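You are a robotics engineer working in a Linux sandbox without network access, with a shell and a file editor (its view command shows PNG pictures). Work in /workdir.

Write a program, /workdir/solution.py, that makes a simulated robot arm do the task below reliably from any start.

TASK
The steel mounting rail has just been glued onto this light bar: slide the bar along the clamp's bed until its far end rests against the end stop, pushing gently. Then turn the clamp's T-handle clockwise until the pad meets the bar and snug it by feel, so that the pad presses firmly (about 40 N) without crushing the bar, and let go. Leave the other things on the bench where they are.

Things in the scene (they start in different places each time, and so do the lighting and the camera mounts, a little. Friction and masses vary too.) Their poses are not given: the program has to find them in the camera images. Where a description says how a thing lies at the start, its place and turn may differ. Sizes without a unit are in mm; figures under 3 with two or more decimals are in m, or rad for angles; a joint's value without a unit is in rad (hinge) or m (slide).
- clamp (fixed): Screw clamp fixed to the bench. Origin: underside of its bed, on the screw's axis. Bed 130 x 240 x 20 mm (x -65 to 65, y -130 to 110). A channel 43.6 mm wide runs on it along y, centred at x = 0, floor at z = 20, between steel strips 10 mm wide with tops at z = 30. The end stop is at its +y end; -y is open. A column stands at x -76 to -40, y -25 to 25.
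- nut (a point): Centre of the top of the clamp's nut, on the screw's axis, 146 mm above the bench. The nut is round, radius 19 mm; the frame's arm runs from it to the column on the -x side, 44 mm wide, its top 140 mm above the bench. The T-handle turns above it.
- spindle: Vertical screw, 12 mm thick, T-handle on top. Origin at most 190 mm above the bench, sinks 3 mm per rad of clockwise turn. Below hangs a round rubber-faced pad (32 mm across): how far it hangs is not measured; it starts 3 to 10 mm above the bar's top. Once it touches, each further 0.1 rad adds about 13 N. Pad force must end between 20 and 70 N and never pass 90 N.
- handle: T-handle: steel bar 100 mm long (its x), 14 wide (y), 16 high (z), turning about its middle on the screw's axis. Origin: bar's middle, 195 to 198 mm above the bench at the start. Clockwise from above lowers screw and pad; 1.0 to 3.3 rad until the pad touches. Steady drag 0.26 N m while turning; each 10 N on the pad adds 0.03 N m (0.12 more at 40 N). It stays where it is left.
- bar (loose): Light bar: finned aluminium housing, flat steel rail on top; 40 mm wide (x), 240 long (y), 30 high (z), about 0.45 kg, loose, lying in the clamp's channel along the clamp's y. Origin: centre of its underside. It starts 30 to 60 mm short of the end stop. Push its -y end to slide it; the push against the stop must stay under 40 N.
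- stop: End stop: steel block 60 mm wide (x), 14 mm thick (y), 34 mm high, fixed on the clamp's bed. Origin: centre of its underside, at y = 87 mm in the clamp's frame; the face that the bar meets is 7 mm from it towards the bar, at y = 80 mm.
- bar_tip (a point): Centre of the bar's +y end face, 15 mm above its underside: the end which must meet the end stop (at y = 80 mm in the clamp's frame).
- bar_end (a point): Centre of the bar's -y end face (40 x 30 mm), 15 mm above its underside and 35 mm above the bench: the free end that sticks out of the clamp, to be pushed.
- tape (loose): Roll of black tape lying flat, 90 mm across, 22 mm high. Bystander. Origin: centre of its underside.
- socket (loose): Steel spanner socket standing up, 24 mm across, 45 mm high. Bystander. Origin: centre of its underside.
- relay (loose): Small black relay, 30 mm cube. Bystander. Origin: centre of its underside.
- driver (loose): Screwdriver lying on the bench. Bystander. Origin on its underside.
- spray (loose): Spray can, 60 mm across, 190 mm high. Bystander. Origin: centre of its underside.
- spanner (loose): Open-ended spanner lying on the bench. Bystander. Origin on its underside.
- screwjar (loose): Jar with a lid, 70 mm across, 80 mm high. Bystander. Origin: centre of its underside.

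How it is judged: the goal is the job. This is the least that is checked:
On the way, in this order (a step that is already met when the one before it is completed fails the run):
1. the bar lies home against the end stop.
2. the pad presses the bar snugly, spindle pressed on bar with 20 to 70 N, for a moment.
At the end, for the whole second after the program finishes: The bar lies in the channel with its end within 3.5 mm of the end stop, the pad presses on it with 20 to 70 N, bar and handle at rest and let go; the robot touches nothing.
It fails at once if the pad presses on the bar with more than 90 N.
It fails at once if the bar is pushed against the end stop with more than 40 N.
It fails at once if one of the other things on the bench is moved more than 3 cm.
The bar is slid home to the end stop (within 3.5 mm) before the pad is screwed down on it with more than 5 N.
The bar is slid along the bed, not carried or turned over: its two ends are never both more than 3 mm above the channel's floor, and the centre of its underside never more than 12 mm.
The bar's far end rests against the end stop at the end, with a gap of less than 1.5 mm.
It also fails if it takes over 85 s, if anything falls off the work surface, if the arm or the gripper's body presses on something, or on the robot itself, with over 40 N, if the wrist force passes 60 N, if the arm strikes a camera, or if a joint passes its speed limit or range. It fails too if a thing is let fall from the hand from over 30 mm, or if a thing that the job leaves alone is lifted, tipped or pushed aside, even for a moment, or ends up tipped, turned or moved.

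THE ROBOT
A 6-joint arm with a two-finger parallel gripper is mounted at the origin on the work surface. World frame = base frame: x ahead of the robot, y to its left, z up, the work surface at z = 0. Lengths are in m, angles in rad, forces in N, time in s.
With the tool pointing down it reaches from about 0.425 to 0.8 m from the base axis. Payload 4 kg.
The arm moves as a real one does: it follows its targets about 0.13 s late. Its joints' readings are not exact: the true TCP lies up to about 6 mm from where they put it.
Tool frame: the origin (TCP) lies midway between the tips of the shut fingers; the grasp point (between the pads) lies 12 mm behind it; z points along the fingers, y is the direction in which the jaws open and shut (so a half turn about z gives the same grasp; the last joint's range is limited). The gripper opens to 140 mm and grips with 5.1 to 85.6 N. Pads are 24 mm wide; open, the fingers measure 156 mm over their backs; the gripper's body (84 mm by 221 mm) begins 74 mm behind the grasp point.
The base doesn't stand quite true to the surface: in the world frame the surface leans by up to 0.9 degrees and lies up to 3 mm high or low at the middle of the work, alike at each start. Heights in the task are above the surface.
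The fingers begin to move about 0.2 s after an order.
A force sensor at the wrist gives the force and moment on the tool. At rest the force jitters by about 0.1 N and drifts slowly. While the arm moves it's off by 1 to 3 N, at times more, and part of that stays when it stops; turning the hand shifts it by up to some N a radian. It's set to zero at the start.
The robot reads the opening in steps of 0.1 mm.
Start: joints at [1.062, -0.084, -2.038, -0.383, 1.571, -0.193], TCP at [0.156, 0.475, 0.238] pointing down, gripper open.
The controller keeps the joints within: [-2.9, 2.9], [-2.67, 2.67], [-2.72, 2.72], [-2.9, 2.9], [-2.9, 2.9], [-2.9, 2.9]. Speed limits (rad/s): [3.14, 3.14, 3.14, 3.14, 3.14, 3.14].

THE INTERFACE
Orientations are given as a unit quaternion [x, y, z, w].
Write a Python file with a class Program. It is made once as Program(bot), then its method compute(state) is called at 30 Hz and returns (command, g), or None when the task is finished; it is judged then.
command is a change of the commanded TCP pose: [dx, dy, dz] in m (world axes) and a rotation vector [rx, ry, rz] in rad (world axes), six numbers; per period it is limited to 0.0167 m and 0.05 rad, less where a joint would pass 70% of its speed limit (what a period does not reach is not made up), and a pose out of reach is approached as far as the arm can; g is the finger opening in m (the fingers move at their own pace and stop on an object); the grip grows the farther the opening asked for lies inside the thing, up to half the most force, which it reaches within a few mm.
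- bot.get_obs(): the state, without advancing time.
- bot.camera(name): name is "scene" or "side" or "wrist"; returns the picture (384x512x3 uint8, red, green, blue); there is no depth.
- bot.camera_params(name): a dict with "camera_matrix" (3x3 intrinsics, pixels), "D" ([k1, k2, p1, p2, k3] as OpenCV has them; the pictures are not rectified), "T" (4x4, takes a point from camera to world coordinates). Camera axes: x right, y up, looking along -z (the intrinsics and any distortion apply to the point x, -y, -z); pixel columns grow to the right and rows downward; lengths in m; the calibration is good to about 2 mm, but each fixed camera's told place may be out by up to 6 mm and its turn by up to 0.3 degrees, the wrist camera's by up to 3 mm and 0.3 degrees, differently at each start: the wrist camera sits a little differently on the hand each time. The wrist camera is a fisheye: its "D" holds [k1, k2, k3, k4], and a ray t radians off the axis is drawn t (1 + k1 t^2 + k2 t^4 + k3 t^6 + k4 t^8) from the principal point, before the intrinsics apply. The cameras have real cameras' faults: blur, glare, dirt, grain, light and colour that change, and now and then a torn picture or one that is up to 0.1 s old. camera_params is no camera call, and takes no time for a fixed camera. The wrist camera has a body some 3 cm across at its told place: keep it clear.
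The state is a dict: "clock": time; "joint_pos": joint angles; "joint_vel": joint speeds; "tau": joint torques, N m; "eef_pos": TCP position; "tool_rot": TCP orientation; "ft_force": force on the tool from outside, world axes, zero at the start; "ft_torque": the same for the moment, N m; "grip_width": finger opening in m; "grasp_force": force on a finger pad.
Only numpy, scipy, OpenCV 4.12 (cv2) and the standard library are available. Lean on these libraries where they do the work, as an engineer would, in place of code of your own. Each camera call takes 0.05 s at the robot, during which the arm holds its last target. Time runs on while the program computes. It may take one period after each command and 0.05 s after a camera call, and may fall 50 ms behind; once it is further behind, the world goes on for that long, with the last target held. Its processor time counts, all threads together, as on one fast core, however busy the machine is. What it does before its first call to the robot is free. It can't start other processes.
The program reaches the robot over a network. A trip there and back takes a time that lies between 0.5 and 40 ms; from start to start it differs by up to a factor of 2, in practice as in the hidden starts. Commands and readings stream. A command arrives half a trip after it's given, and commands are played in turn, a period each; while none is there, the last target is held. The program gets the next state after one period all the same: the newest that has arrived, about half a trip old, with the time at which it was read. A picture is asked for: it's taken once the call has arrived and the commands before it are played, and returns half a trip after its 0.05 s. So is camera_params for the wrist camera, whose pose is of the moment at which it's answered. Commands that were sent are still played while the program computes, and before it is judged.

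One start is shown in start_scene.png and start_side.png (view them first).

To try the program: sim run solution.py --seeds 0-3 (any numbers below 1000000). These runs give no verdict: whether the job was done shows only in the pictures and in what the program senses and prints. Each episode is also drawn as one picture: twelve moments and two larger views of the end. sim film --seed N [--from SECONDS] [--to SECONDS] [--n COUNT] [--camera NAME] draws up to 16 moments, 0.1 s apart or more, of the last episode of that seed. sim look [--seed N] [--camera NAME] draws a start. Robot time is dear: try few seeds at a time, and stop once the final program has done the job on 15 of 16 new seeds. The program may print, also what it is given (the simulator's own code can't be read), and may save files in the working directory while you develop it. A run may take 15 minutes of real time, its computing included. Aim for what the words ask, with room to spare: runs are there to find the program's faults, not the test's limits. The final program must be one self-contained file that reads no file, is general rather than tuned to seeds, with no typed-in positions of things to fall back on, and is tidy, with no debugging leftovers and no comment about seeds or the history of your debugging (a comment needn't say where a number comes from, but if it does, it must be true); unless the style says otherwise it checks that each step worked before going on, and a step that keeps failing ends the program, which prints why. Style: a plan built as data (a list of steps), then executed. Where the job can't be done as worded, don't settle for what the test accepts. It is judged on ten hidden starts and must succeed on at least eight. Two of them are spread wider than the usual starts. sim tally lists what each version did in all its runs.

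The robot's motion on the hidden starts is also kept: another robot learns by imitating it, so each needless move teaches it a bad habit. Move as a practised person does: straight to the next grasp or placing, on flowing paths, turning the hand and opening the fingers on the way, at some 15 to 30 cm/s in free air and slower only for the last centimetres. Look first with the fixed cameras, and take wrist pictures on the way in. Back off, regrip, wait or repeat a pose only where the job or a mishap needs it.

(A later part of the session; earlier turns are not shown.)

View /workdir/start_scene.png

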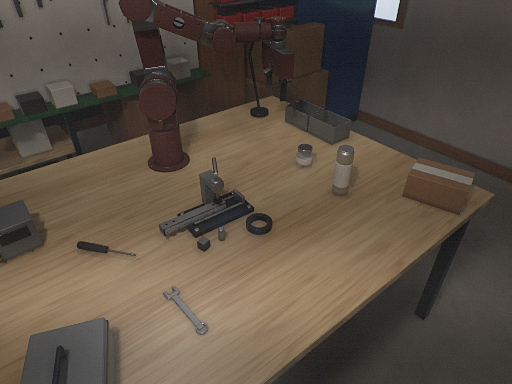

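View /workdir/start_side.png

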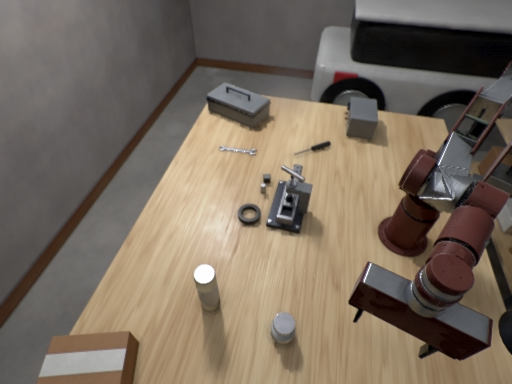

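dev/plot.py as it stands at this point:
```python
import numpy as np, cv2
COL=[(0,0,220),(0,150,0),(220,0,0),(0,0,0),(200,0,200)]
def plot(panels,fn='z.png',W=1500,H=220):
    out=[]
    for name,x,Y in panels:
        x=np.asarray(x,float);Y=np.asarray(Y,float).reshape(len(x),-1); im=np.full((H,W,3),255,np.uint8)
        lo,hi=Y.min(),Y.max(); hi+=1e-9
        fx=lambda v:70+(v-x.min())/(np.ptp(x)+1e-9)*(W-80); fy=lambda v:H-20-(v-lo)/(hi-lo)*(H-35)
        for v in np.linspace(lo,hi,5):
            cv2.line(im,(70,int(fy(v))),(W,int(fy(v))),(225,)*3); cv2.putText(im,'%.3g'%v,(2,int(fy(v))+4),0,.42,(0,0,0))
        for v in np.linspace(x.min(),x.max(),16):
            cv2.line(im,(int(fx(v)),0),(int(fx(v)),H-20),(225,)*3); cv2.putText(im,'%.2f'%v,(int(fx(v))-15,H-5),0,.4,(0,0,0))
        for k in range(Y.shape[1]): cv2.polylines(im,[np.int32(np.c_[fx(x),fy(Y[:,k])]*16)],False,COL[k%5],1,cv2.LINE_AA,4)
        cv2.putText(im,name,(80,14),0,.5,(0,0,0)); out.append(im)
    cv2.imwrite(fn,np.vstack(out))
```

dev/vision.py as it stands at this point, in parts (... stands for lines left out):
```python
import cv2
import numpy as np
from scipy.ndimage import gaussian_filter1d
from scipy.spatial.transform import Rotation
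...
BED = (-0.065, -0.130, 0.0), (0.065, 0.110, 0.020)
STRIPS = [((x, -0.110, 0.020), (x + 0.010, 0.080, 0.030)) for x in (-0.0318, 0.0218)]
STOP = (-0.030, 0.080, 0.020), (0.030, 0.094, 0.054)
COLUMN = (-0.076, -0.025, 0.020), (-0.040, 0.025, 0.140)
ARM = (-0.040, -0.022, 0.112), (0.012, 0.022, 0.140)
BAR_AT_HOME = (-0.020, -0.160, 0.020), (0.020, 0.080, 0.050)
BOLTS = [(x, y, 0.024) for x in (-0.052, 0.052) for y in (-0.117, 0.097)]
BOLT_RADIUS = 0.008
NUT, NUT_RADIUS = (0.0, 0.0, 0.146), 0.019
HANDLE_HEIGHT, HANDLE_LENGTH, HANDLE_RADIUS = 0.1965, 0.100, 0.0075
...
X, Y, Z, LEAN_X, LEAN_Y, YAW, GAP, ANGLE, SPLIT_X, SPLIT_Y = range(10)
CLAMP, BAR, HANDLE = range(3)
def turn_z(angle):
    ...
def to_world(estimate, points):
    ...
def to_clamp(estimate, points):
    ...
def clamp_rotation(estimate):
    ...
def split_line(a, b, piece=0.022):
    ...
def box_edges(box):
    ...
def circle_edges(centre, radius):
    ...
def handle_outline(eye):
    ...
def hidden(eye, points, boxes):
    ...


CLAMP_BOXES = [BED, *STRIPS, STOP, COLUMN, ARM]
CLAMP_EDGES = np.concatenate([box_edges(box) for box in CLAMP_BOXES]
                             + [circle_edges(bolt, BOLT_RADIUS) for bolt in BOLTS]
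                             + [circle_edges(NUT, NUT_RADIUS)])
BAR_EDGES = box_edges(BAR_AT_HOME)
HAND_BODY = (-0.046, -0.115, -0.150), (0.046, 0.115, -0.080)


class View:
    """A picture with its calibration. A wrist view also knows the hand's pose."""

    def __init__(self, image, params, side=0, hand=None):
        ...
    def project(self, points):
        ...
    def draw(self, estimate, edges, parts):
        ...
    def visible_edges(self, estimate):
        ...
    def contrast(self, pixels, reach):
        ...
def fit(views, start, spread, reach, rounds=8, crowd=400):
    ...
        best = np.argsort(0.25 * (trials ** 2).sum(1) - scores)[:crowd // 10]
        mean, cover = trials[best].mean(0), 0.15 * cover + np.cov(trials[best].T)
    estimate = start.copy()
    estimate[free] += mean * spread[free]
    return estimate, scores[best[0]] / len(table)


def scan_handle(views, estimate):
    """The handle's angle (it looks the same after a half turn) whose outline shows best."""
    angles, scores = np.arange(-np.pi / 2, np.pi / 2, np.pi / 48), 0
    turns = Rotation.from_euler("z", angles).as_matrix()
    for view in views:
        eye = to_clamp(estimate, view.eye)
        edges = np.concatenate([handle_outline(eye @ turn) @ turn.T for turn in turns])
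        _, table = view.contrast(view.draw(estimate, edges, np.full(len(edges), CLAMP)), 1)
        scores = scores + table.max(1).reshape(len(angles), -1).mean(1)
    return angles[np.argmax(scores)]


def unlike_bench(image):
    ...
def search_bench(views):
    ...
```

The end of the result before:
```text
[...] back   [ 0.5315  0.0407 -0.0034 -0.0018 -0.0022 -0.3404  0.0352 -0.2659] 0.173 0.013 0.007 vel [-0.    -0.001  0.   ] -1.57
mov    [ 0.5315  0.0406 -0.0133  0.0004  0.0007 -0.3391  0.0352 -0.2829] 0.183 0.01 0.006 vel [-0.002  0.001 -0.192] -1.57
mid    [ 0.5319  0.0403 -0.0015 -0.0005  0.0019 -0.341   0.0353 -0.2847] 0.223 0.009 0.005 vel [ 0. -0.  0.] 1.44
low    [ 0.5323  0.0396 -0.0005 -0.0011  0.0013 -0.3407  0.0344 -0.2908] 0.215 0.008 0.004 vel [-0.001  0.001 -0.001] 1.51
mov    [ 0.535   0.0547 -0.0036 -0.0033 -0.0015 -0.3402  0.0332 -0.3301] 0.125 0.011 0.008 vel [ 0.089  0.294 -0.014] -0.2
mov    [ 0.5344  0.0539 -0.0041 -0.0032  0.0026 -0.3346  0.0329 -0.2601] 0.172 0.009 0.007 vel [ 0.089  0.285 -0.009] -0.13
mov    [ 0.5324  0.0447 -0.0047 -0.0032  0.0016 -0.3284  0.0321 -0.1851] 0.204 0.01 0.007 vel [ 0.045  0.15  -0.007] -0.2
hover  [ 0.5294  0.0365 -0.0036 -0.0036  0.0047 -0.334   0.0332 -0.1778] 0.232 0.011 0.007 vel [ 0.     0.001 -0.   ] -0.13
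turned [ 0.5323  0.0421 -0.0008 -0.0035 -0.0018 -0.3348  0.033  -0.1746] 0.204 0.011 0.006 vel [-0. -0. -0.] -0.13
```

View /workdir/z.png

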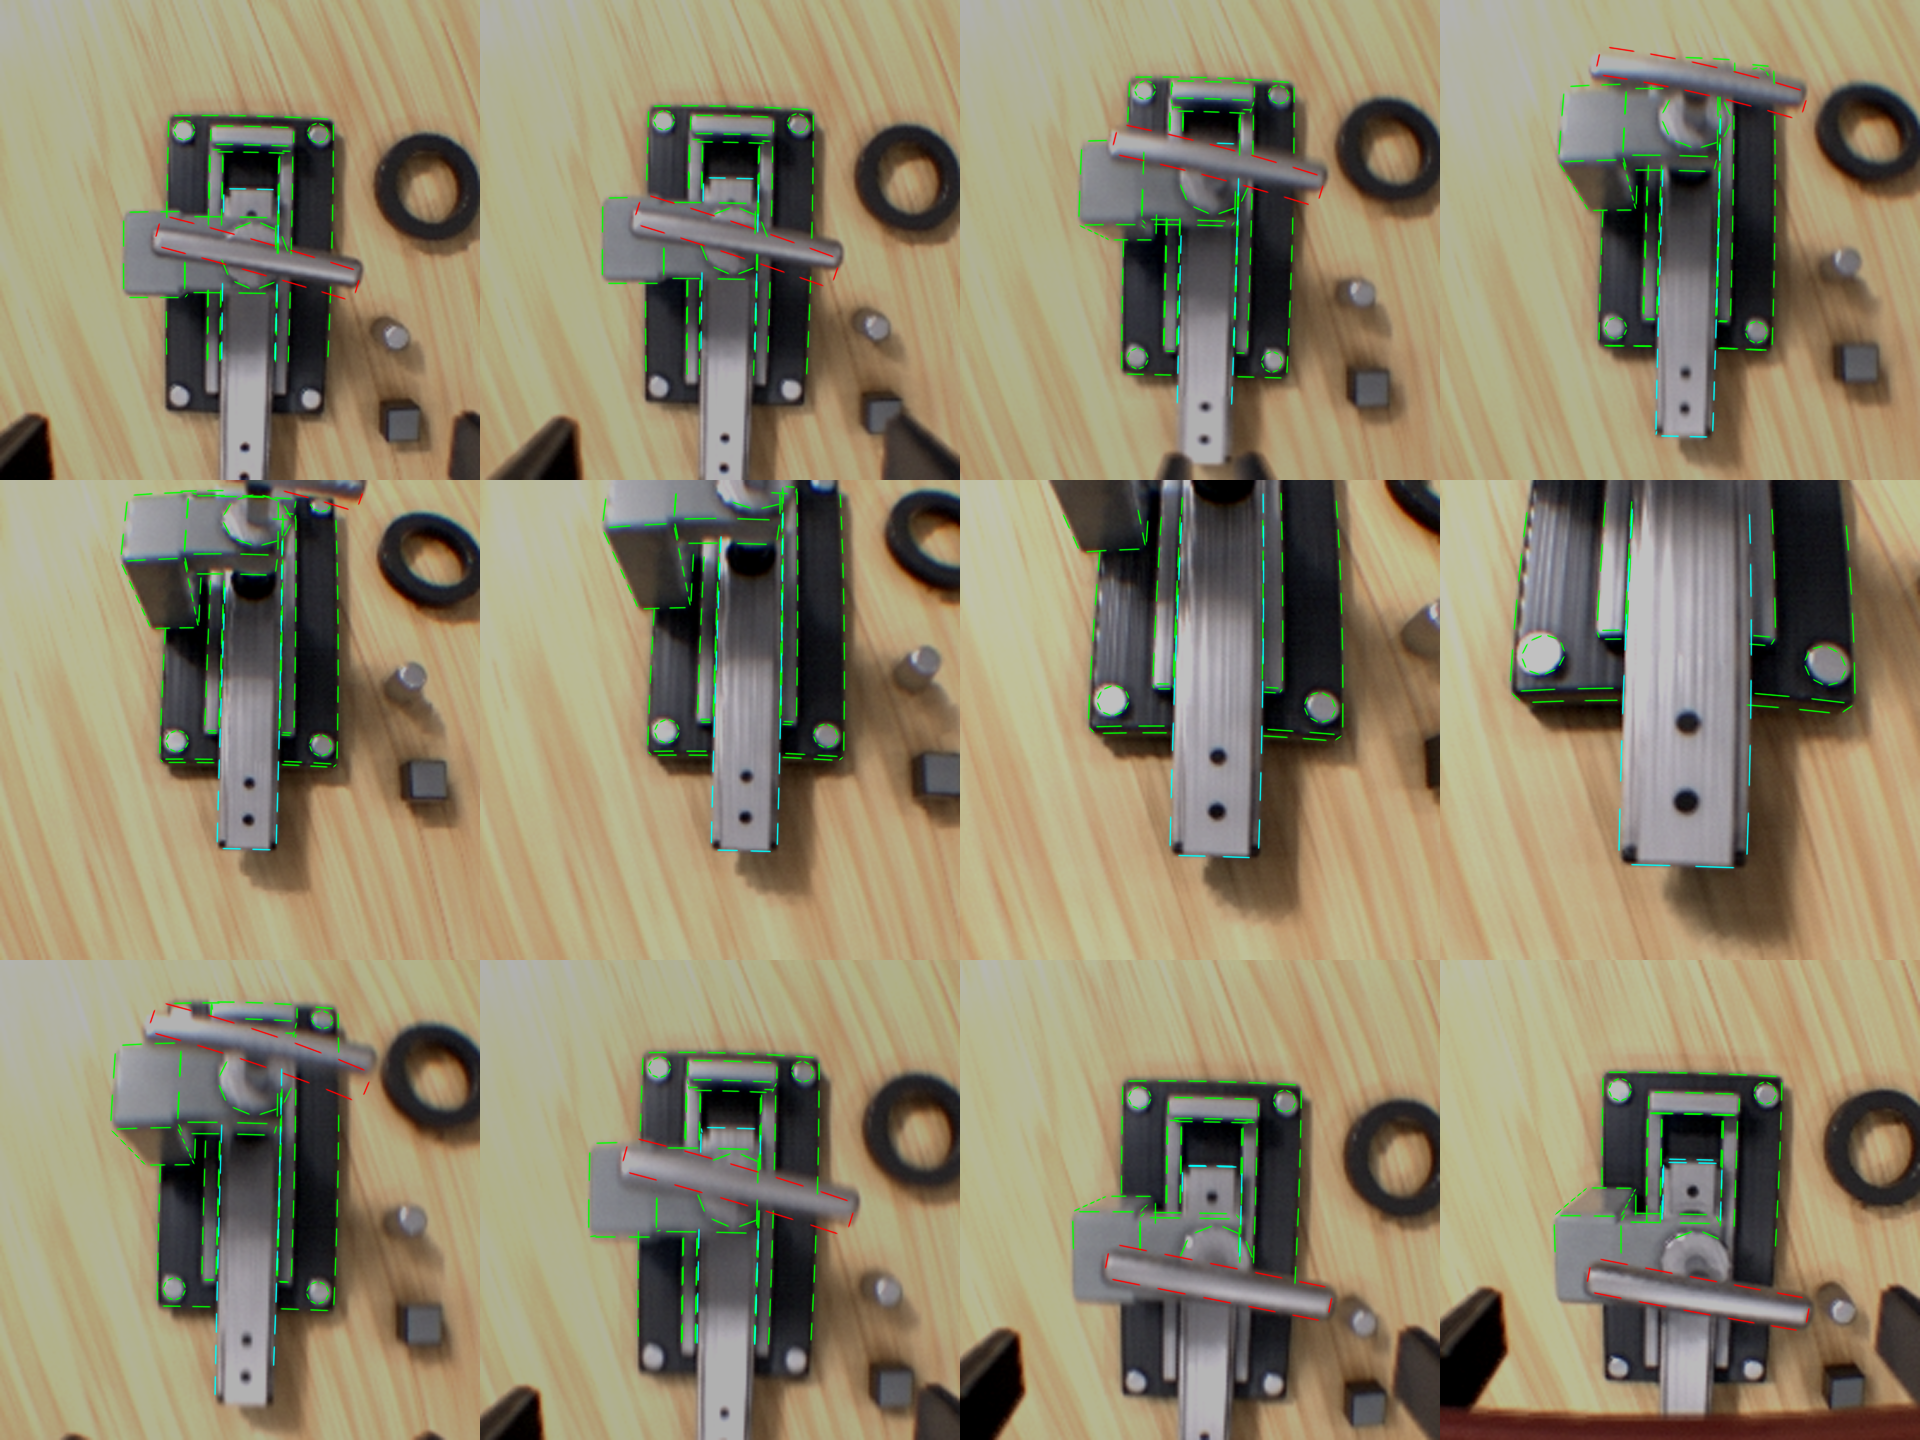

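```bash
cd /workdir; python3 - <<'E'
v=open('dev/vision.py').read()
v=v[v.index('# ------'):]
v=v.replace("HAND_BODY = (-0.046, -0.115, -0.150), (0.046, 0.115, -0.080)","HAND_BODY = (-0.045, -0.115, -0.200), (0.045, 0.115, -0.132)  # in the tool's frame")
v=v.replace('''np.arange(-np.pi / 2, np.pi / 2, np.pi / 48), 0''','''np.arange(-np.pi / 2, np.pi / 2, np.pi / 56), 0''')
v=v.replace('''np.full(len(edges), CLAMP)), 1)''','''np.full(len(edges), CLAMP)), reach)''').replace("def scan_handle(views, estimate):","def scan_handle(views, estimate, reach):")
head='''"""Slides a light bar against a screw clamp's end stop, then snugs the clamp by feel.

A model of the clamp is fitted to the edges in the two fixed cameras' pictures, and again to a
wrist picture on each way in. The stop is found by force, the pad's touch by the kink in the
handle's torque. The job is the list of steps in PLAN, at the end of the file.
"""
from collections import Counter, deque
from typing import Callable, NamedTuple, Optional

import cv2
import numpy as np
from scipy.interpolate import BSpline
from scipy.ndimage import gaussian_filter1d
from scipy.spatial.transform import Rotation

cv2.setNumThreads(1)

'''
tail='''

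def spread_of(**sizes):
    raise NotImplementedError
'''
ctl='''

def spread(sizes):
    """How far each entry of an estimate may be out; entries not named are held."""
    return np.array([sizes.get(index, 0.0) for index in range(10)])


FIXED_ROUGH = spread({X: 0.006, Y: 0.006, YAW: 0.04, GAP: 0.01, SPLIT_X: 0.003, SPLIT_Y: 0.003})
FIXED_FINE = spread({X: 0.002, Y: 0.002, YAW: 0.01, GAP: 0.005, SPLIT_X: 0.002, SPLIT_Y: 0.002})
WRIST_ROUGH = spread({X: 0.006, Y: 0.006, Z: 0.006, YAW: 0.015, GAP: 0.004})
WRIST_FINE = spread({X: 0.002, Y: 0.002, Z: 0.002, LEAN_X: 0.006, LEAN_Y: 0.006, YAW: 0.005, GAP: 0.002})

# ---------------------------------------------------------------- the arm
PERIOD = 1 / 30
HOME_TCP = 0.156, 0.475, 0.238  # the commanded start pose; at rest the arm sags below it
PICTURE_AGE = 0.055             # of a wrist picture, at the state that follows it
WRIST_LIMIT = 2.8               # of the last joint, with a margin
CRUISE, ACCELERATION, TURN_RATE = 0.28, 0.6, 1.3
BUMP_FORCE = 20.0
UP = np.array([0.0, 0.0, 1.0])


class StepFailed(Exception):
    """A step's check found that it has not worked."""


def require(condition, complaint):
    if not condition:
        raise StepFailed(complaint)


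def wrap(angle):
    return (angle + np.pi) % (2 * np.pi) - np.pi


class Arm:
    """Keeps the commanded pose, tool pointing down. Its moves are generators of commands."""

    def __init__(self, state):
        self.history = deque(maxlen=12)
        self.sense(state)
        self.position, self.yaw = np.array(HOME_TCP), self.sensed_yaw
        self.velocity, self.opening = np.zeros(3), 0.14

    def sense(self, state):
        self.state = state
        self.history.append(state)
        x_axis = Rotation.from_quat(state["tool_rot"]).apply([1, 0, 0])
        self.sensed_yaw = np.arctan2(x_axis[1], x_axis[0])

    def recent(self, key, count=4):
        return np.mean([state[key] for state in list(self.history)[-count:]], 0)

    def pose_at(self, clock):
        clocks = [state["clock"] for state in self.history]
        weights = np.array([np.interp(clock, clocks, row) for row in np.eye(len(clocks))])
        return (weights @ [state["eef_pos"] for state in self.history],
                Rotation.from_quat([state["tool_rot"] for state in self.history]).mean(weights))

    def last_joint_at(self, position, yaw):
        """Roughly where the last joint would stand at this pose."""
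        here = self.state["eef_pos"]
        swing = np.arctan2(position[1], position[0]) - np.arctan2(here[1], here[0])
        return self.state["joint_pos"][5] + swing - (yaw - self.yaw) - wrap(self.yaw - self.sensed_yaw)

    def command(self, shift=(0, 0, 0), turn=0.0):
        self.position = self.position + shift
        self.velocity = np.asarray(shift) / PERIOD
        self.yaw += turn
        return np.r_[shift, 0, 0, turn], self.opening

    def travel(self, points, yaw=None, end_speed=0.0, turn_from=0.0, openings=()):
        """Flows from the present motion along a spline that is drawn towards the points.

        The hand turns to `yaw` from the share `turn_from` of the way on; `openings` lists
        (share of the way, finger opening). An unexpected force fails the step.
        """
        lead = [self.position + 0.12 * self.velocity] if self.velocity.any() else []
        controls = np.array([self.position, *lead, *points])
        degree = min(3, len(controls) - 1)
        knots = np.pad(np.linspace(0, 1, len(controls) - degree + 1), degree, "edge")
        path = BSpline(knots, controls, degree)(np.linspace(0, 1, 300))
        pieces = np.linalg.norm(np.diff(path, axis=0), axis=1) + 1e-9
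        way = np.r_[0, np.cumsum(pieces)]
        share = np.clip((way / way[-1] - turn_from) / (1 - turn_from), 0, 1)
        yaws = self.yaw + (0 if yaw is None else yaw - self.yaw) * share ** 2 * (3 - 2 * share)

        bend = np.linalg.norm(np.gradient(np.gradient(path, way, axis=0), way, axis=0), axis=1)
        speeds = np.minimum(np.sqrt(ACCELERATION / (bend + 1e-6)), CRUISE)
        speeds = np.minimum(speeds, TURN_RATE / (np.abs(np.gradient(yaws, way)) + 1e-6))
        speeds[[0, -1]] = np.linalg.norm(self.velocity), end_speed
        speeds = np.sqrt(np.min(speeds ** 2 + 2 * ACCELERATION * np.abs(way - way[:, None]), 1))
        times = np.r_[0, np.cumsum(2 * pieces / (speeds[1:] + speeds[:-1]))]

        resting_force = self.recent("ft_force")
        for time in np.linspace(0, times[-1], int(np.ceil(times[-1] / PERIOD)) + 1)[1:]:
            for at, opening in openings:
                if np.interp(time, times, way) >= at * way[-1]:
                    self.opening = opening
            target = np.array([np.interp(time, times, axis) for axis in path.T])
            yield self.command(target - self.position, np.interp(time, times, yaws) - self.yaw)
            gained = np.linalg.norm(self.state["ft_force"]) - np.linalg.norm(resting_force)
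            require(gained < BUMP_FORCE, "the hand met something on its way")
        if not end_speed:
            self.velocity = np.zeros(3)


# ---------------------------------------------------------------- the job
FINGER_HALF_WIDTH = 0.012
PUSH_HEIGHT = 0.030
HOME_Y = BAR_AT_HOME[0][1] - FINGER_HALF_WIDTH  # the TCP's y in the clamp's frame, bar at home
SLIDE_SPEED, CREEP_SPEED, CREEP_ZONE = 0.06, 0.006, 0.005
STOP_FORCE = 6.0
OVERHEAD = 0.255                 # the fingertips clear the handle and the spray can
GRIP_HEIGHT = HANDLE_HEIGHT - 0.014
LOOK_SPEED = 0.07
GIVE = 0.0003                    # m/s that the hand yields per N
SCREW_LEAD = 0.003               # m/rad
PAD_STIFFNESS = 130.0            # N/rad, once the pad touches
SNUG_TURN = 42.0 / PAD_STIFFNESS
MOST_TURN = 3.3 + SNUG_TURN + 0.3
SCREW_RATE, SCREW_ACCELERATION = 0.8, 3.0


class Grip(NamedTuple):
    yaw: float      # of the hand
    width: float    # of the handle between the fingers
    opening: float  # on the way in


def touch_angle(angles, torques):
    """The angle from which the torque climbs as the pad's does, or the last angle if it does not.

    The sensor's zero wanders as the hand turns, so the drag is fitted as a sloping line.
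    """
    angles, torques = np.array(angles), np.array(torques)
    use = angles > max(0.3, angles[-1] - 1.1)
    if angles[-1] < 0.6:
        return angles[-1], 0.0
    angles, torques = angles[use], torques[use]
    kinks = angles[-1] - np.arange(0, min(0.55, angles[-1] - 0.55), 0.005)
    pressed = np.maximum(angles[:, None] - kinks, 0)
    line = np.c_[np.ones(len(angles)), angles - angles[-1]]
    drags, misfits, *_ = np.linalg.lstsq(line, torques[:, None] - SCREW_LEAD * PAD_STIFFNESS * pressed)
    best = np.argmin(misfits)
    return kinks[best], (torques[-3:] - line[-3:] @ drags[:, best]).mean() / SCREW_LEAD


class Job:
    """The actions of the plan. Each ends with a check of what it has done."""

    def __init__(self, bot, arm):
        self.bot, self.arm = bot, arm
        self.estimate = self.grip = self.wrist_params = self.wrist_mount = None

    def point(self, x, y, z):
        return to_world(self.estimate, [x, y, z])

    def push_yaw(self):
        """Fingers side by side across the channel, the wrist camera over the bar."""
        return self.estimate[YAW] + np.pi / 2

    def bar_end_y(self):
        return HOME_Y - self.estimate[GAP]

    def find_clamp(self):
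        yield from ()
        self.wrist_params = self.bot.camera_params("wrist")
        state, hand = self.bot.get_obs(), np.eye(4)
        hand[:3, :3], hand[:3, 3] = Rotation.from_quat(state["tool_rot"]).as_matrix(), state["eef_pos"]
        self.wrist_mount = np.linalg.solve(hand, self.wrist_params["T"])
        views = [View(self.bot.camera(name), self.bot.camera_params(name), side)
                 for name, side in (("scene", 1), ("side", -1))]
        estimate, score = search_bench(views)
        require(score > 0.3, "nothing on the bench is shaped like the clamp")
        estimate, _ = fit(views, estimate, FIXED_ROUGH, 8)
        estimate[ANGLE] = scan_handle(views, estimate, 1)
        self.estimate, quality = fit(views, estimate, FIXED_FINE, 4)
        require(quality > 0.08, "the clamp's edges do not show in the fixed cameras")

    def wrist_fit(self):
        """Refits the clamp to a wrist picture, which may be taken on the move."""
        image = self.bot.camera("wrist")
        self.arm.sense(self.bot.get_obs())
        position, rotation = self.arm.pose_at(self.arm.state["clock"] - PICTURE_AGE)
        hand = np.eye(4)
        hand[:3, :3], hand[:3, 3] = rotation.as_matrix(), position
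        views = [View(image, dict(self.wrist_params, T=hand @ self.wrist_mount), hand=(position, rotation))]
        estimate, _ = fit(views, self.estimate, WRIST_ROUGH, 16)
        estimate, quality = fit(views, estimate, WRIST_FINE, 5)
        require(quality > 0.11, "the clamp's edges do not show in the wrist camera")
        self.estimate = estimate
        return views

    def reach_behind_bar(self):
        behind = self.bar_end_y() - 0.025
        start, crest = self.arm.position, self.point(0, -0.10, OVERHEAD)
        middle = (start + crest) / 2
        middle[:2] *= max(1, 0.52 / np.linalg.norm(middle[:2]))
        middle[2] = OVERHEAD
        yield from self.arm.travel(
            [middle, crest, self.point(0, behind, 0.23), self.point(0, behind, 0.14), self.point(0, behind, 0.08)],
            self.push_yaw(), LOOK_SPEED, openings=[(0.3, 0.0)])

    def look_at_bar(self):
        yield from ()
        self.wrist_fit()

    def slide_bar_home(self):
        arm, end = self.arm, self.bar_end_y()
        yield from arm.travel([self.point(0, end - 0.025, PUSH_HEIGHT), self.point(0, end - 0.005, PUSH_HEIGHT)],
                              self.push_yaw(), SLIDE_SPEED)
        ahead = clamp_rotation(self.estimate).apply([0, 1, 0])
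        resistances = [-arm.recent("ft_force", 8) @ ahead]
        while True:
            left = HOME_Y - to_clamp(self.estimate, arm.position)[1]
            resistances.append(-arm.state["ft_force"] @ ahead)
            if resistances[-1] - np.median(resistances) > STOP_FORCE or left < -0.015:
                break
            speed = np.clip(5 * (left - CREEP_ZONE), CREEP_SPEED, SLIDE_SPEED)
            yield arm.command(ahead * speed * PERIOD)
        arm.velocity = np.zeros(3)
        short = HOME_Y - to_clamp(self.estimate, arm.state["eef_pos"])[1]
        require(short > -0.012, "the bar did not meet the stop")
        require(short < 0.008, f"the bar sticks {1000 * short:.0f} mm short of the stop")
        self.estimate[GAP] = 0.0

    def choose_grip(self):
        """The nearest grip, across the handle or over its ends, with room for the whole turn."""
        handle_yaw, centre = self.estimate[YAW] + self.estimate[ANGLE], self.point(0, 0, GRIP_HEIGHT)
        grips = [Grip(handle_yaw + quarter * np.pi / 2, *((0.100, 0.135) if quarter % 2 else (0.014, 0.060)))
                 for quarter in range(-5, 7)]
        roomy = [grip for grip in grips
                 if -WRIST_LIMIT < self.arm.last_joint_at(centre, grip.yaw) < WRIST_LIMIT - MOST_TURN]
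        self.grip = min(roomy, key=lambda grip: abs(grip.yaw - self.arm.yaw))

    def reach_over_handle(self):
        self.choose_grip()
        clear = HOME_Y - 0.020
        yield from self.arm.travel(
            [self.point(0, clear, PUSH_HEIGHT), self.point(0, clear, 0.08), self.point(0, -0.13, 0.25),
             self.point(0, 0, 0.28), self.point(0, 0, 0.25), self.point(0, 0, 0.232)],
            self.grip.yaw, LOOK_SPEED, turn_from=0.25, openings=[(0.25, self.grip.opening)])

    def look_at_handle(self):
        yield from ()
        views = self.wrist_fit()
        self.estimate[ANGLE] = scan_handle(views, self.estimate, 2)
        self.choose_grip()

    def give_way(self, resting_force):
        """One period's shift that eases the force between the hand and the screw."""
        return np.clip(GIVE * (self.arm.recent("ft_force", 2) - resting_force), -0.01, 0.01) * PERIOD

    def grip_handle(self):
        arm, grip = self.arm, self.grip
        arm.opening = grip.opening
        yield from arm.travel([self.point(0, 0, GRIP_HEIGHT + 0.02), self.point(0, 0, GRIP_HEIGHT)], grip.yaw,
                              openings=[(0.8, grip.width + 0.014)])
        self.resting_force = arm.recent("ft_force", 8)
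        for _ in range(75):
            arm.opening = max(arm.opening - 0.025 * PERIOD, grip.width - 0.008)
            yield arm.command(self.give_way(self.resting_force))
            if arm.state["grasp_force"] > 30:
                break
        require(arm.state["grasp_force"] > 20 and abs(arm.state["grip_width"] - grip.width) < 0.005,
                "the fingers did not close on the handle")

    def snug_handle(self):
        arm = self.arm
        start, rate, angles, torques = arm.yaw, 0.0, [], []
        while True:
            turned = start - arm.yaw
            angles.append(turned - wrap(arm.sensed_yaw - arm.yaw))
            torques.append(arm.state["ft_torque"][2])
            touch, pad_force = touch_angle(angles, torques)
            left = touch + SNUG_TURN - turned
            if left < 0.01 and turned - angles[-1] < 0.02:
                break
            require(arm.state["joint_pos"][5] < WRIST_LIMIT and turned < MOST_TURN + 0.3, "the pad did not meet the bar")
            rate = min(rate + SCREW_ACCELERATION * PERIOD, SCREW_RATE, 7 * max(left, 0))
            yield arm.command(self.give_way(self.resting_force) - UP * SCREW_LEAD * rate * PERIOD, -rate * PERIOD)
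        print(f"pad touched after {touch:.2f} rad; it presses with about {pad_force:.0f} N")

    def let_go(self):
        arm = self.arm
        arm.opening = self.grip.width + 0.03
        for _ in range(45):
            yield arm.command()
            if arm.state["grip_width"] > self.grip.width + 0.008:
                break
        else:
            raise StepFailed("the fingers did not open")
        yield from arm.travel([arm.position + 0.07 * UP])


class Step(NamedTuple):
    name: str
    action: Callable
    recovery: Optional[Callable] = None
    resume: Optional[str] = None


PLAN = [
    Step("find the clamp", Job.find_clamp),
    Step("reach behind the bar", Job.reach_behind_bar),
    Step("look at the bar", Job.look_at_bar),
    Step("slide the bar home", Job.slide_bar_home),
    Step("reach over the handle", Job.reach_over_handle),
    Step("look at the handle", Job.look_at_handle),
    Step("grip the handle", Job.grip_handle),
    Step("snug the handle", Job.snug_handle),
    Step("let go", Job.let_go),
]


class Program:
    def __init__(self, bot):
        self.arm = Arm(bot.get_obs())
        self.job = Job(bot, self.arm)
        self.commands = self.execute(PLAN)

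    def compute(self, state):
        self.arm.sense(state)
        return next(self.commands, None)

    def execute(self, plan):
        for step in plan:
            self.step = step
            try:
                yield from step.action(self.job)
            except StepFailed as failure:
                print(step.name, failure)
                return
'''
open('solution.py','w').write(head+v+ctl)
E
cat > dev/logger.py <<'E'


import pickle, time as _time
_Base, _fit = Program, fit
_fits = []
def fit(views, *a, **k):
    r = _fit(views, *a, **k)
    _fits.append(([(v.image, v.params, v.side, v.hand) for v in views], a[0].copy(), r[0].copy(), r[1]))
    return r
class Program(_Base):
    log = []
    def compute(self, state):
        r = super().compute(state)
        fr = self.commands.gi_frame
        name = fr.f_locals['step'].name if fr else 'end'
        self.log.append((name, state, self.arm.position.copy(), self.arm.yaw, self.arm.opening, None if self.job.estimate is None else self.job.estimate.copy()))
        if r is None:
            n = '/workdir/data/run_%d.pkl' % _time.time_ns()
            pickle.dump((self.log, _fits), open(n, 'wb'))
            print(n[14:], 'quality', [round(float(f[3]), 3) for f in _fits[1::2]], 'grip', np.round(self.job.grip or 0, 3))
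        return r
E
cat > dev/go.sh <<'E'
cat solution.py dev/logger.py > dev/logged.py; sim run dev/logged.py --seeds $1
E
cat > dev/show.py <<'E'
import sys;sys.path[:0]=['dev','.']
from plot import *
from solution import *
import pickle,glob
np.set_printoptions(precision=4,suppress=True,linewidth=170)
def load(f):
    log,fits=pickle.load(open(f,'rb'))
    D={k:np.array([l[1][k] for l in log]) for k in log[0][1]}
    D['name']=np.array([l[0] for l in log]);D['cmd']=np.array([l[2] for l in log]);D['yawc']=np.array([l[3] for l in log]);D['g']=np.array([l[4] for l in log]);D['est']=[l[5] for l in log]
    x=Rotation.from_quat(D['tool_rot']).apply([1,0,0]);D['yaw']=np.unwrap(np.arctan2(x[:,1],x[:,0]))
    return D,fits
if __name__=='__main__':
    D,fits=load(sorted(glob.glob('data/run_*'))[int(sys.argv[1])]);t=D['clock']
    for n in dict.fromkeys(D['name']): print(n,t[D['name']==n][[0,-1]])
    for f in fits: print(f[2],round(f[3],3))
    s=D['name']=='slide the bar home'; i=np.flatnonzero(s); i=np.arange(i[0],i[-1]+12); e=D['est'][i[3]]; Rr=clamp_rotation(e)
    g=np.flatnonzero(np.isin(D['name'],['grip the handle','snug the handle','let go']))
    plot([('speed',t[1:],np.linalg.norm(np.diff(D['eef_pos'],axis=0),axis=1)/np.diff(t)),
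      ('push y-home cmd/meas mm',t[i],np.clip(1e3*(np.c_[to_clamp(e,D['cmd'][i])[:,1],to_clamp(e,D['eef_pos'][i])[:,1]]-HOME_Y),-10,10)),
      ('push F',t[i],Rr.inv().apply(D['ft_force'][i])),('grip F',t[g],D['ft_force'][g]),('grasp',t[g],D['grasp_force'][g]),
      ('xy mm',t[g],np.clip(1e3*np.c_[D['cmd'][g,:2]-D['cmd'][g[25],:2],D['eef_pos'][g,:2]-D['cmd'][g[25],:2]],-8,8)),('Mz',t[g],D['ft_torque'][g,2]),('yaw',t[g],np.c_[D['yawc'][g],D['yaw'][g]])],H=170)
E
sh dev/go.sh 0; python3 dev/show.py -1
```

View /workdir/z.png

```text
seed 0: ran (16.13 s, 0.18 s of it while the program computed)
  peaks (forces smoothed over 0.04 s; joint_speed as a share of its limit): {'wrist_N': 14.81, 'joint_speed': 0.35}
  printed:
    pad touched after 2.21 rad; it presses with about 42 N
    run_1799224580912891215.pkl quality [0.134, 0.226, 0.174] grip [2.633 0.014 0.06 ]
seed 0 drawn, picture: /workdir/pics/film_14_0.png
1 run
reach behind the bar [0.   3.95]
slide the bar home [3.9833 6.75  ]
reach over the handle [6.7833 8.8833]
grip the handle [ 8.9167 10.2833]
snug the handle [10.3167 13.7833]
let go [13.8167 14.7833]
end [14.8167 14.8167]
[ 0.5264  0.0441  0.      0.      0.     -0.3321  0.0338  0.     -0.0033  0.0013] 0.165
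[ 0.5264  0.0441  0.      0.      0.     -0.3323  0.0328 -0.2805 -0.0035  0.0007] 0.134
[ 0.5324  0.04   -0.0009  0.      0.     -0.3423  0.0345 -0.2805 -0.0035  0.0007] 0.277
[ 0.5322  0.0395 -0.0004  0.0001  0.0019 -0.3429  0.0343 -0.2805 -0.0035  0.0007] 0.226
[ 0.5318  0.0372 -0.0021  0.0001  0.0019 -0.3402 -0.0015 -0.2805 -0.0035  0.0007] 0.255
[ 0.5319  0.0374 -0.0021 -0.0061  0.0051 -0.3401 -0.0014 -0.2805 -0.0035  0.0007] 0.174
```

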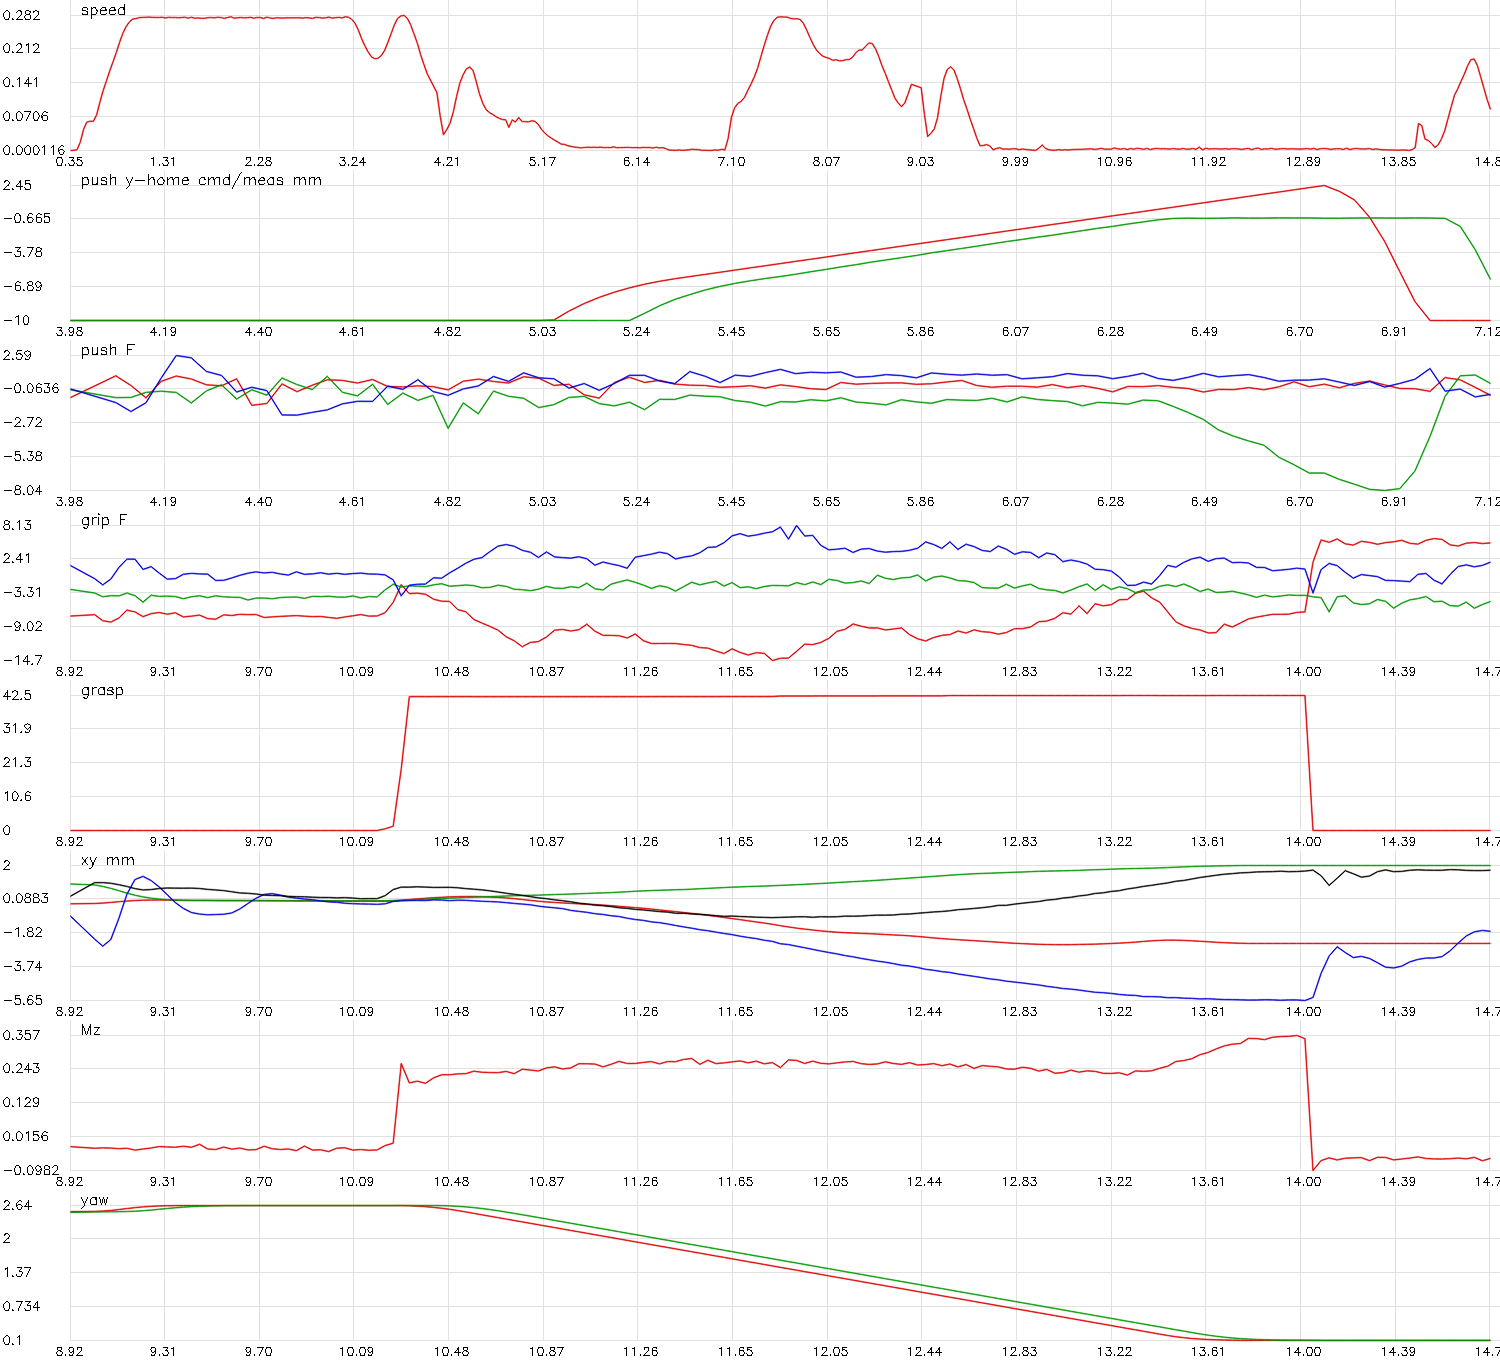

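View /workdir/pics/film_14_0.png

```bash
cd /workdir; sh dev/go.sh 1-4; cat > dev/knee.py <<'E'
import sys;sys.path[:0]=['dev','.']
from show import *
P=[]
for f in sorted(glob.glob('data/run_*'))[int(sys.argv[1]):][:8]:
    D,fits=load(f); i=np.flatnonzero(D['name']=='snug the handle')
    if not len(i): continue
    a=D['yawc'][i[0]-1]-D['yaw'][i]; a-=np.round(a[0]/2/np.pi)*2*np.pi
    g=np.flatnonzero(D['name']=='grip the handle'); M=D['ft_torque'][:,2]; j=i[-1]+np.argmax(D['grasp_force'][i[-1]:]<1)
    F=D['ft_force'];s=np.flatnonzero(D['name']=='slide the bar home');e=D['est'][s[3]]
    print(f[-12:],'drag',(M[i[12:18]].mean()-M[g[-16:-8]].mean()).round(3),'release',(M[j-4:j-1].mean()-M[j+3:j+9].mean()).round(3),'Frel',(F[j-4:j-1].mean(0)-F[j+3:j+9].mean(0)).round(1),'short',round(1e3*(HOME_Y-to_clamp(e,D['eef_pos'][s[-1]])[1]),1),'gap seen',round(1e3*fits[-1][2][GAP],1),'width',D['grip_width'][i[[0,-1]]],'q6',D['joint_pos'][i[[0,-1]],5].round(2),'moved',(1e3*(D['eef_pos'][i[-1]]-D['cmd'][g[-10]])).round(1))
    P.append((f[-12:],a[8:],np.c_[M[i][8:],F[i][8:]/200+.2]))
plot(P,H=1400//max(5,len(P)))
E
python3 dev/knee.py -5
```

View /workdir/z.png

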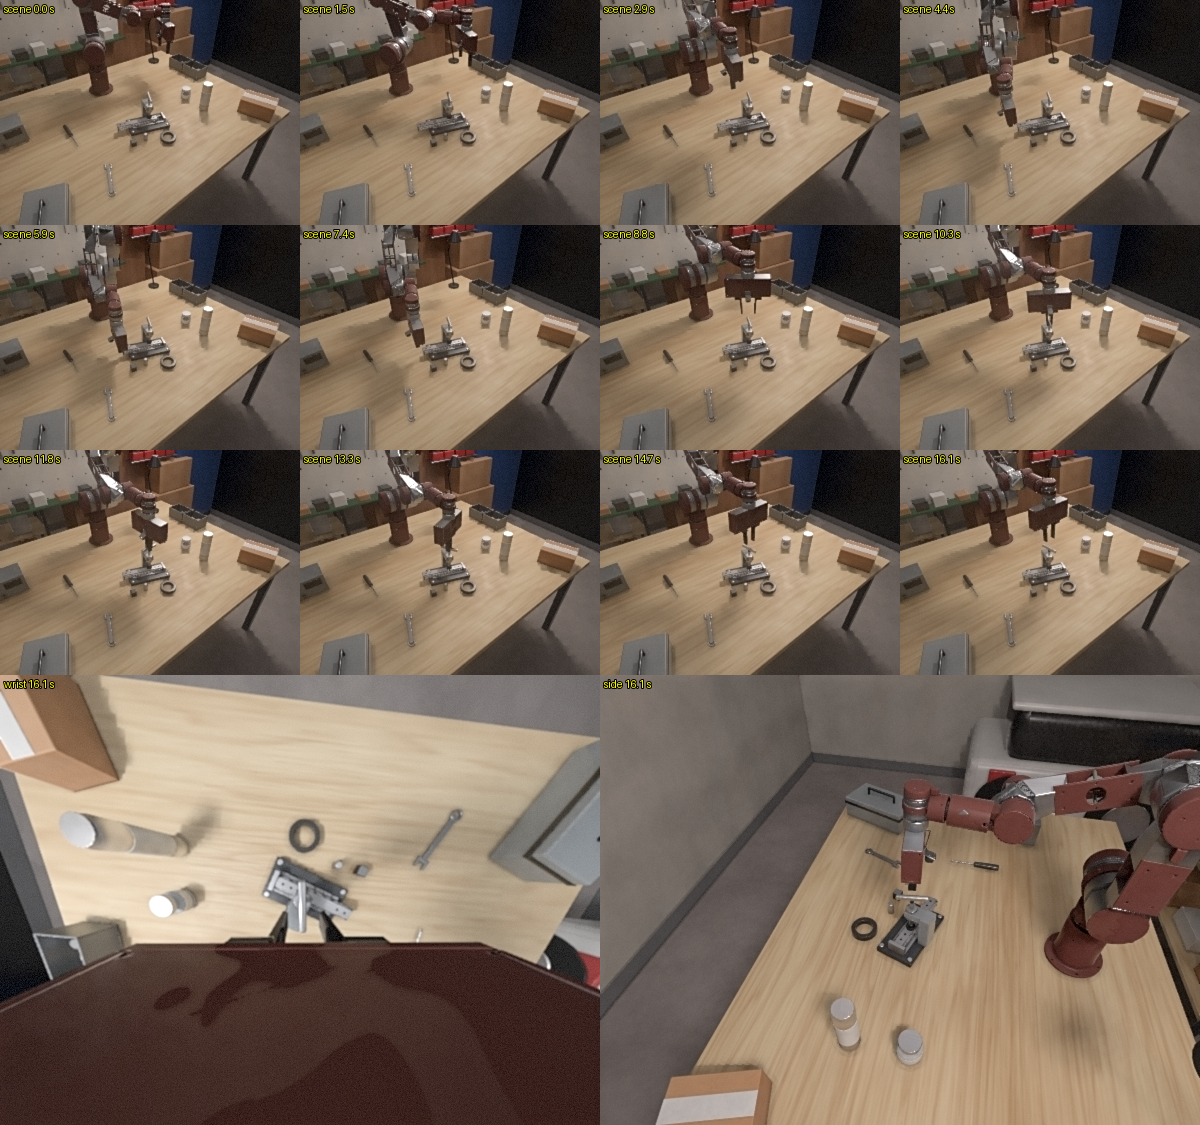

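```text
seed 1: ran (15.45 s, 0.15 s of it while the program computed)
  peaks (forces smoothed over 0.04 s; joint_speed as a share of its limit): {'wrist_N': 24.72, 'joint_speed': 0.36}
  printed:
    pad touched after 1.63 rad; it presses with about 40 N
    run_1799224616285456728.pkl quality [0.139, 0.219, 0.145] grip [1.27  0.1   0.135]
seed 2: ran (15.5 s, 0.12 s of it while the program computed)
  peaks (forces smoothed over 0.04 s; joint_speed as a share of its limit): {'wrist_N': 19.57, 'joint_speed': 0.31}
  printed:
    pad touched after 1.50 rad; it presses with about 44 N
    run_1799224616692935542.pkl quality [0.136, 0.209, 0.19] grip [2.181 0.014 0.06 ]
seed 3: ran (14.66 s, 0.18 s of it while the program computed)
  peaks (forces smoothed over 0.04 s; joint_speed as a share of its limit): {'wrist_N': 8.19, 'joint_speed': 0.37}
  printed:
    pad touched after 1.41 rad; it presses with about 43 N
    run_1799224615126093849.pkl quality [0.133, 0.234, 0.175] grip [2.525 0.014 0.06 ]
seed 4: ran (14.88 s, 0.23 s of it while the program computed)
  peaks (forces smoothed over 0.04 s; joint_speed as a share of its limit): {'wrist_N': 16.81, 'joint_speed': 0.37}
  printed:
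    pad touched after 1.59 rad; it presses with about 42 N
    run_1799224616026280834.pkl quality [0.125, 0.232, 0.181] grip [1.892 0.014 0.06 ]
seed 1 drawn, picture: /workdir/pics/film_18_1.png
seed 2 drawn, picture: /workdir/pics/film_18_2.png
seed 3 drawn, picture: /workdir/pics/film_18_3.png
seed 4 drawn, picture: /workdir/pics/film_18_4.png
4 run
12891215.pkl drag 0.266 release 0.413 Frel [-12.    0.9   0.8] short 0.6 gap seen -1.4 width [0.014 0.014] q6 [-2.74 -0.23] moved [-5.6  1.6 -7. ]
26093849.pkl drag 0.25 release 0.416 Frel [-2.4  0.2 -0.9] short 2.7 gap seen -0.7 width [0.0139 0.0139] q6 [-2.52 -0.81] moved [-1.7  0.2 -4.5]
26280834.pkl drag 0.258 release 0.416 Frel [ 1.9  1.1 -2.4] short 3.1 gap seen -1.7 width [0.0139 0.0139] q6 [-1.88  0.01] moved [-1.8  2.  -4.9]
85456728.pkl drag 0.258 release 0.417 Frel [ 6.2  5.  -0.8] short 1.2 gap seen -1.1 width [0.0998 0.0998] q6 [-1.19  0.74] moved [ 0.2  3.3 -4.9]
92935542.pkl drag 0.262 release 0.453 Frel [  4.2   4.  -10.1] short 0.6 gap seen -0.2 width [0.0138 0.0139] q6 [-2.32 -0.52] moved [-7.1  0.4 -4.9]
```

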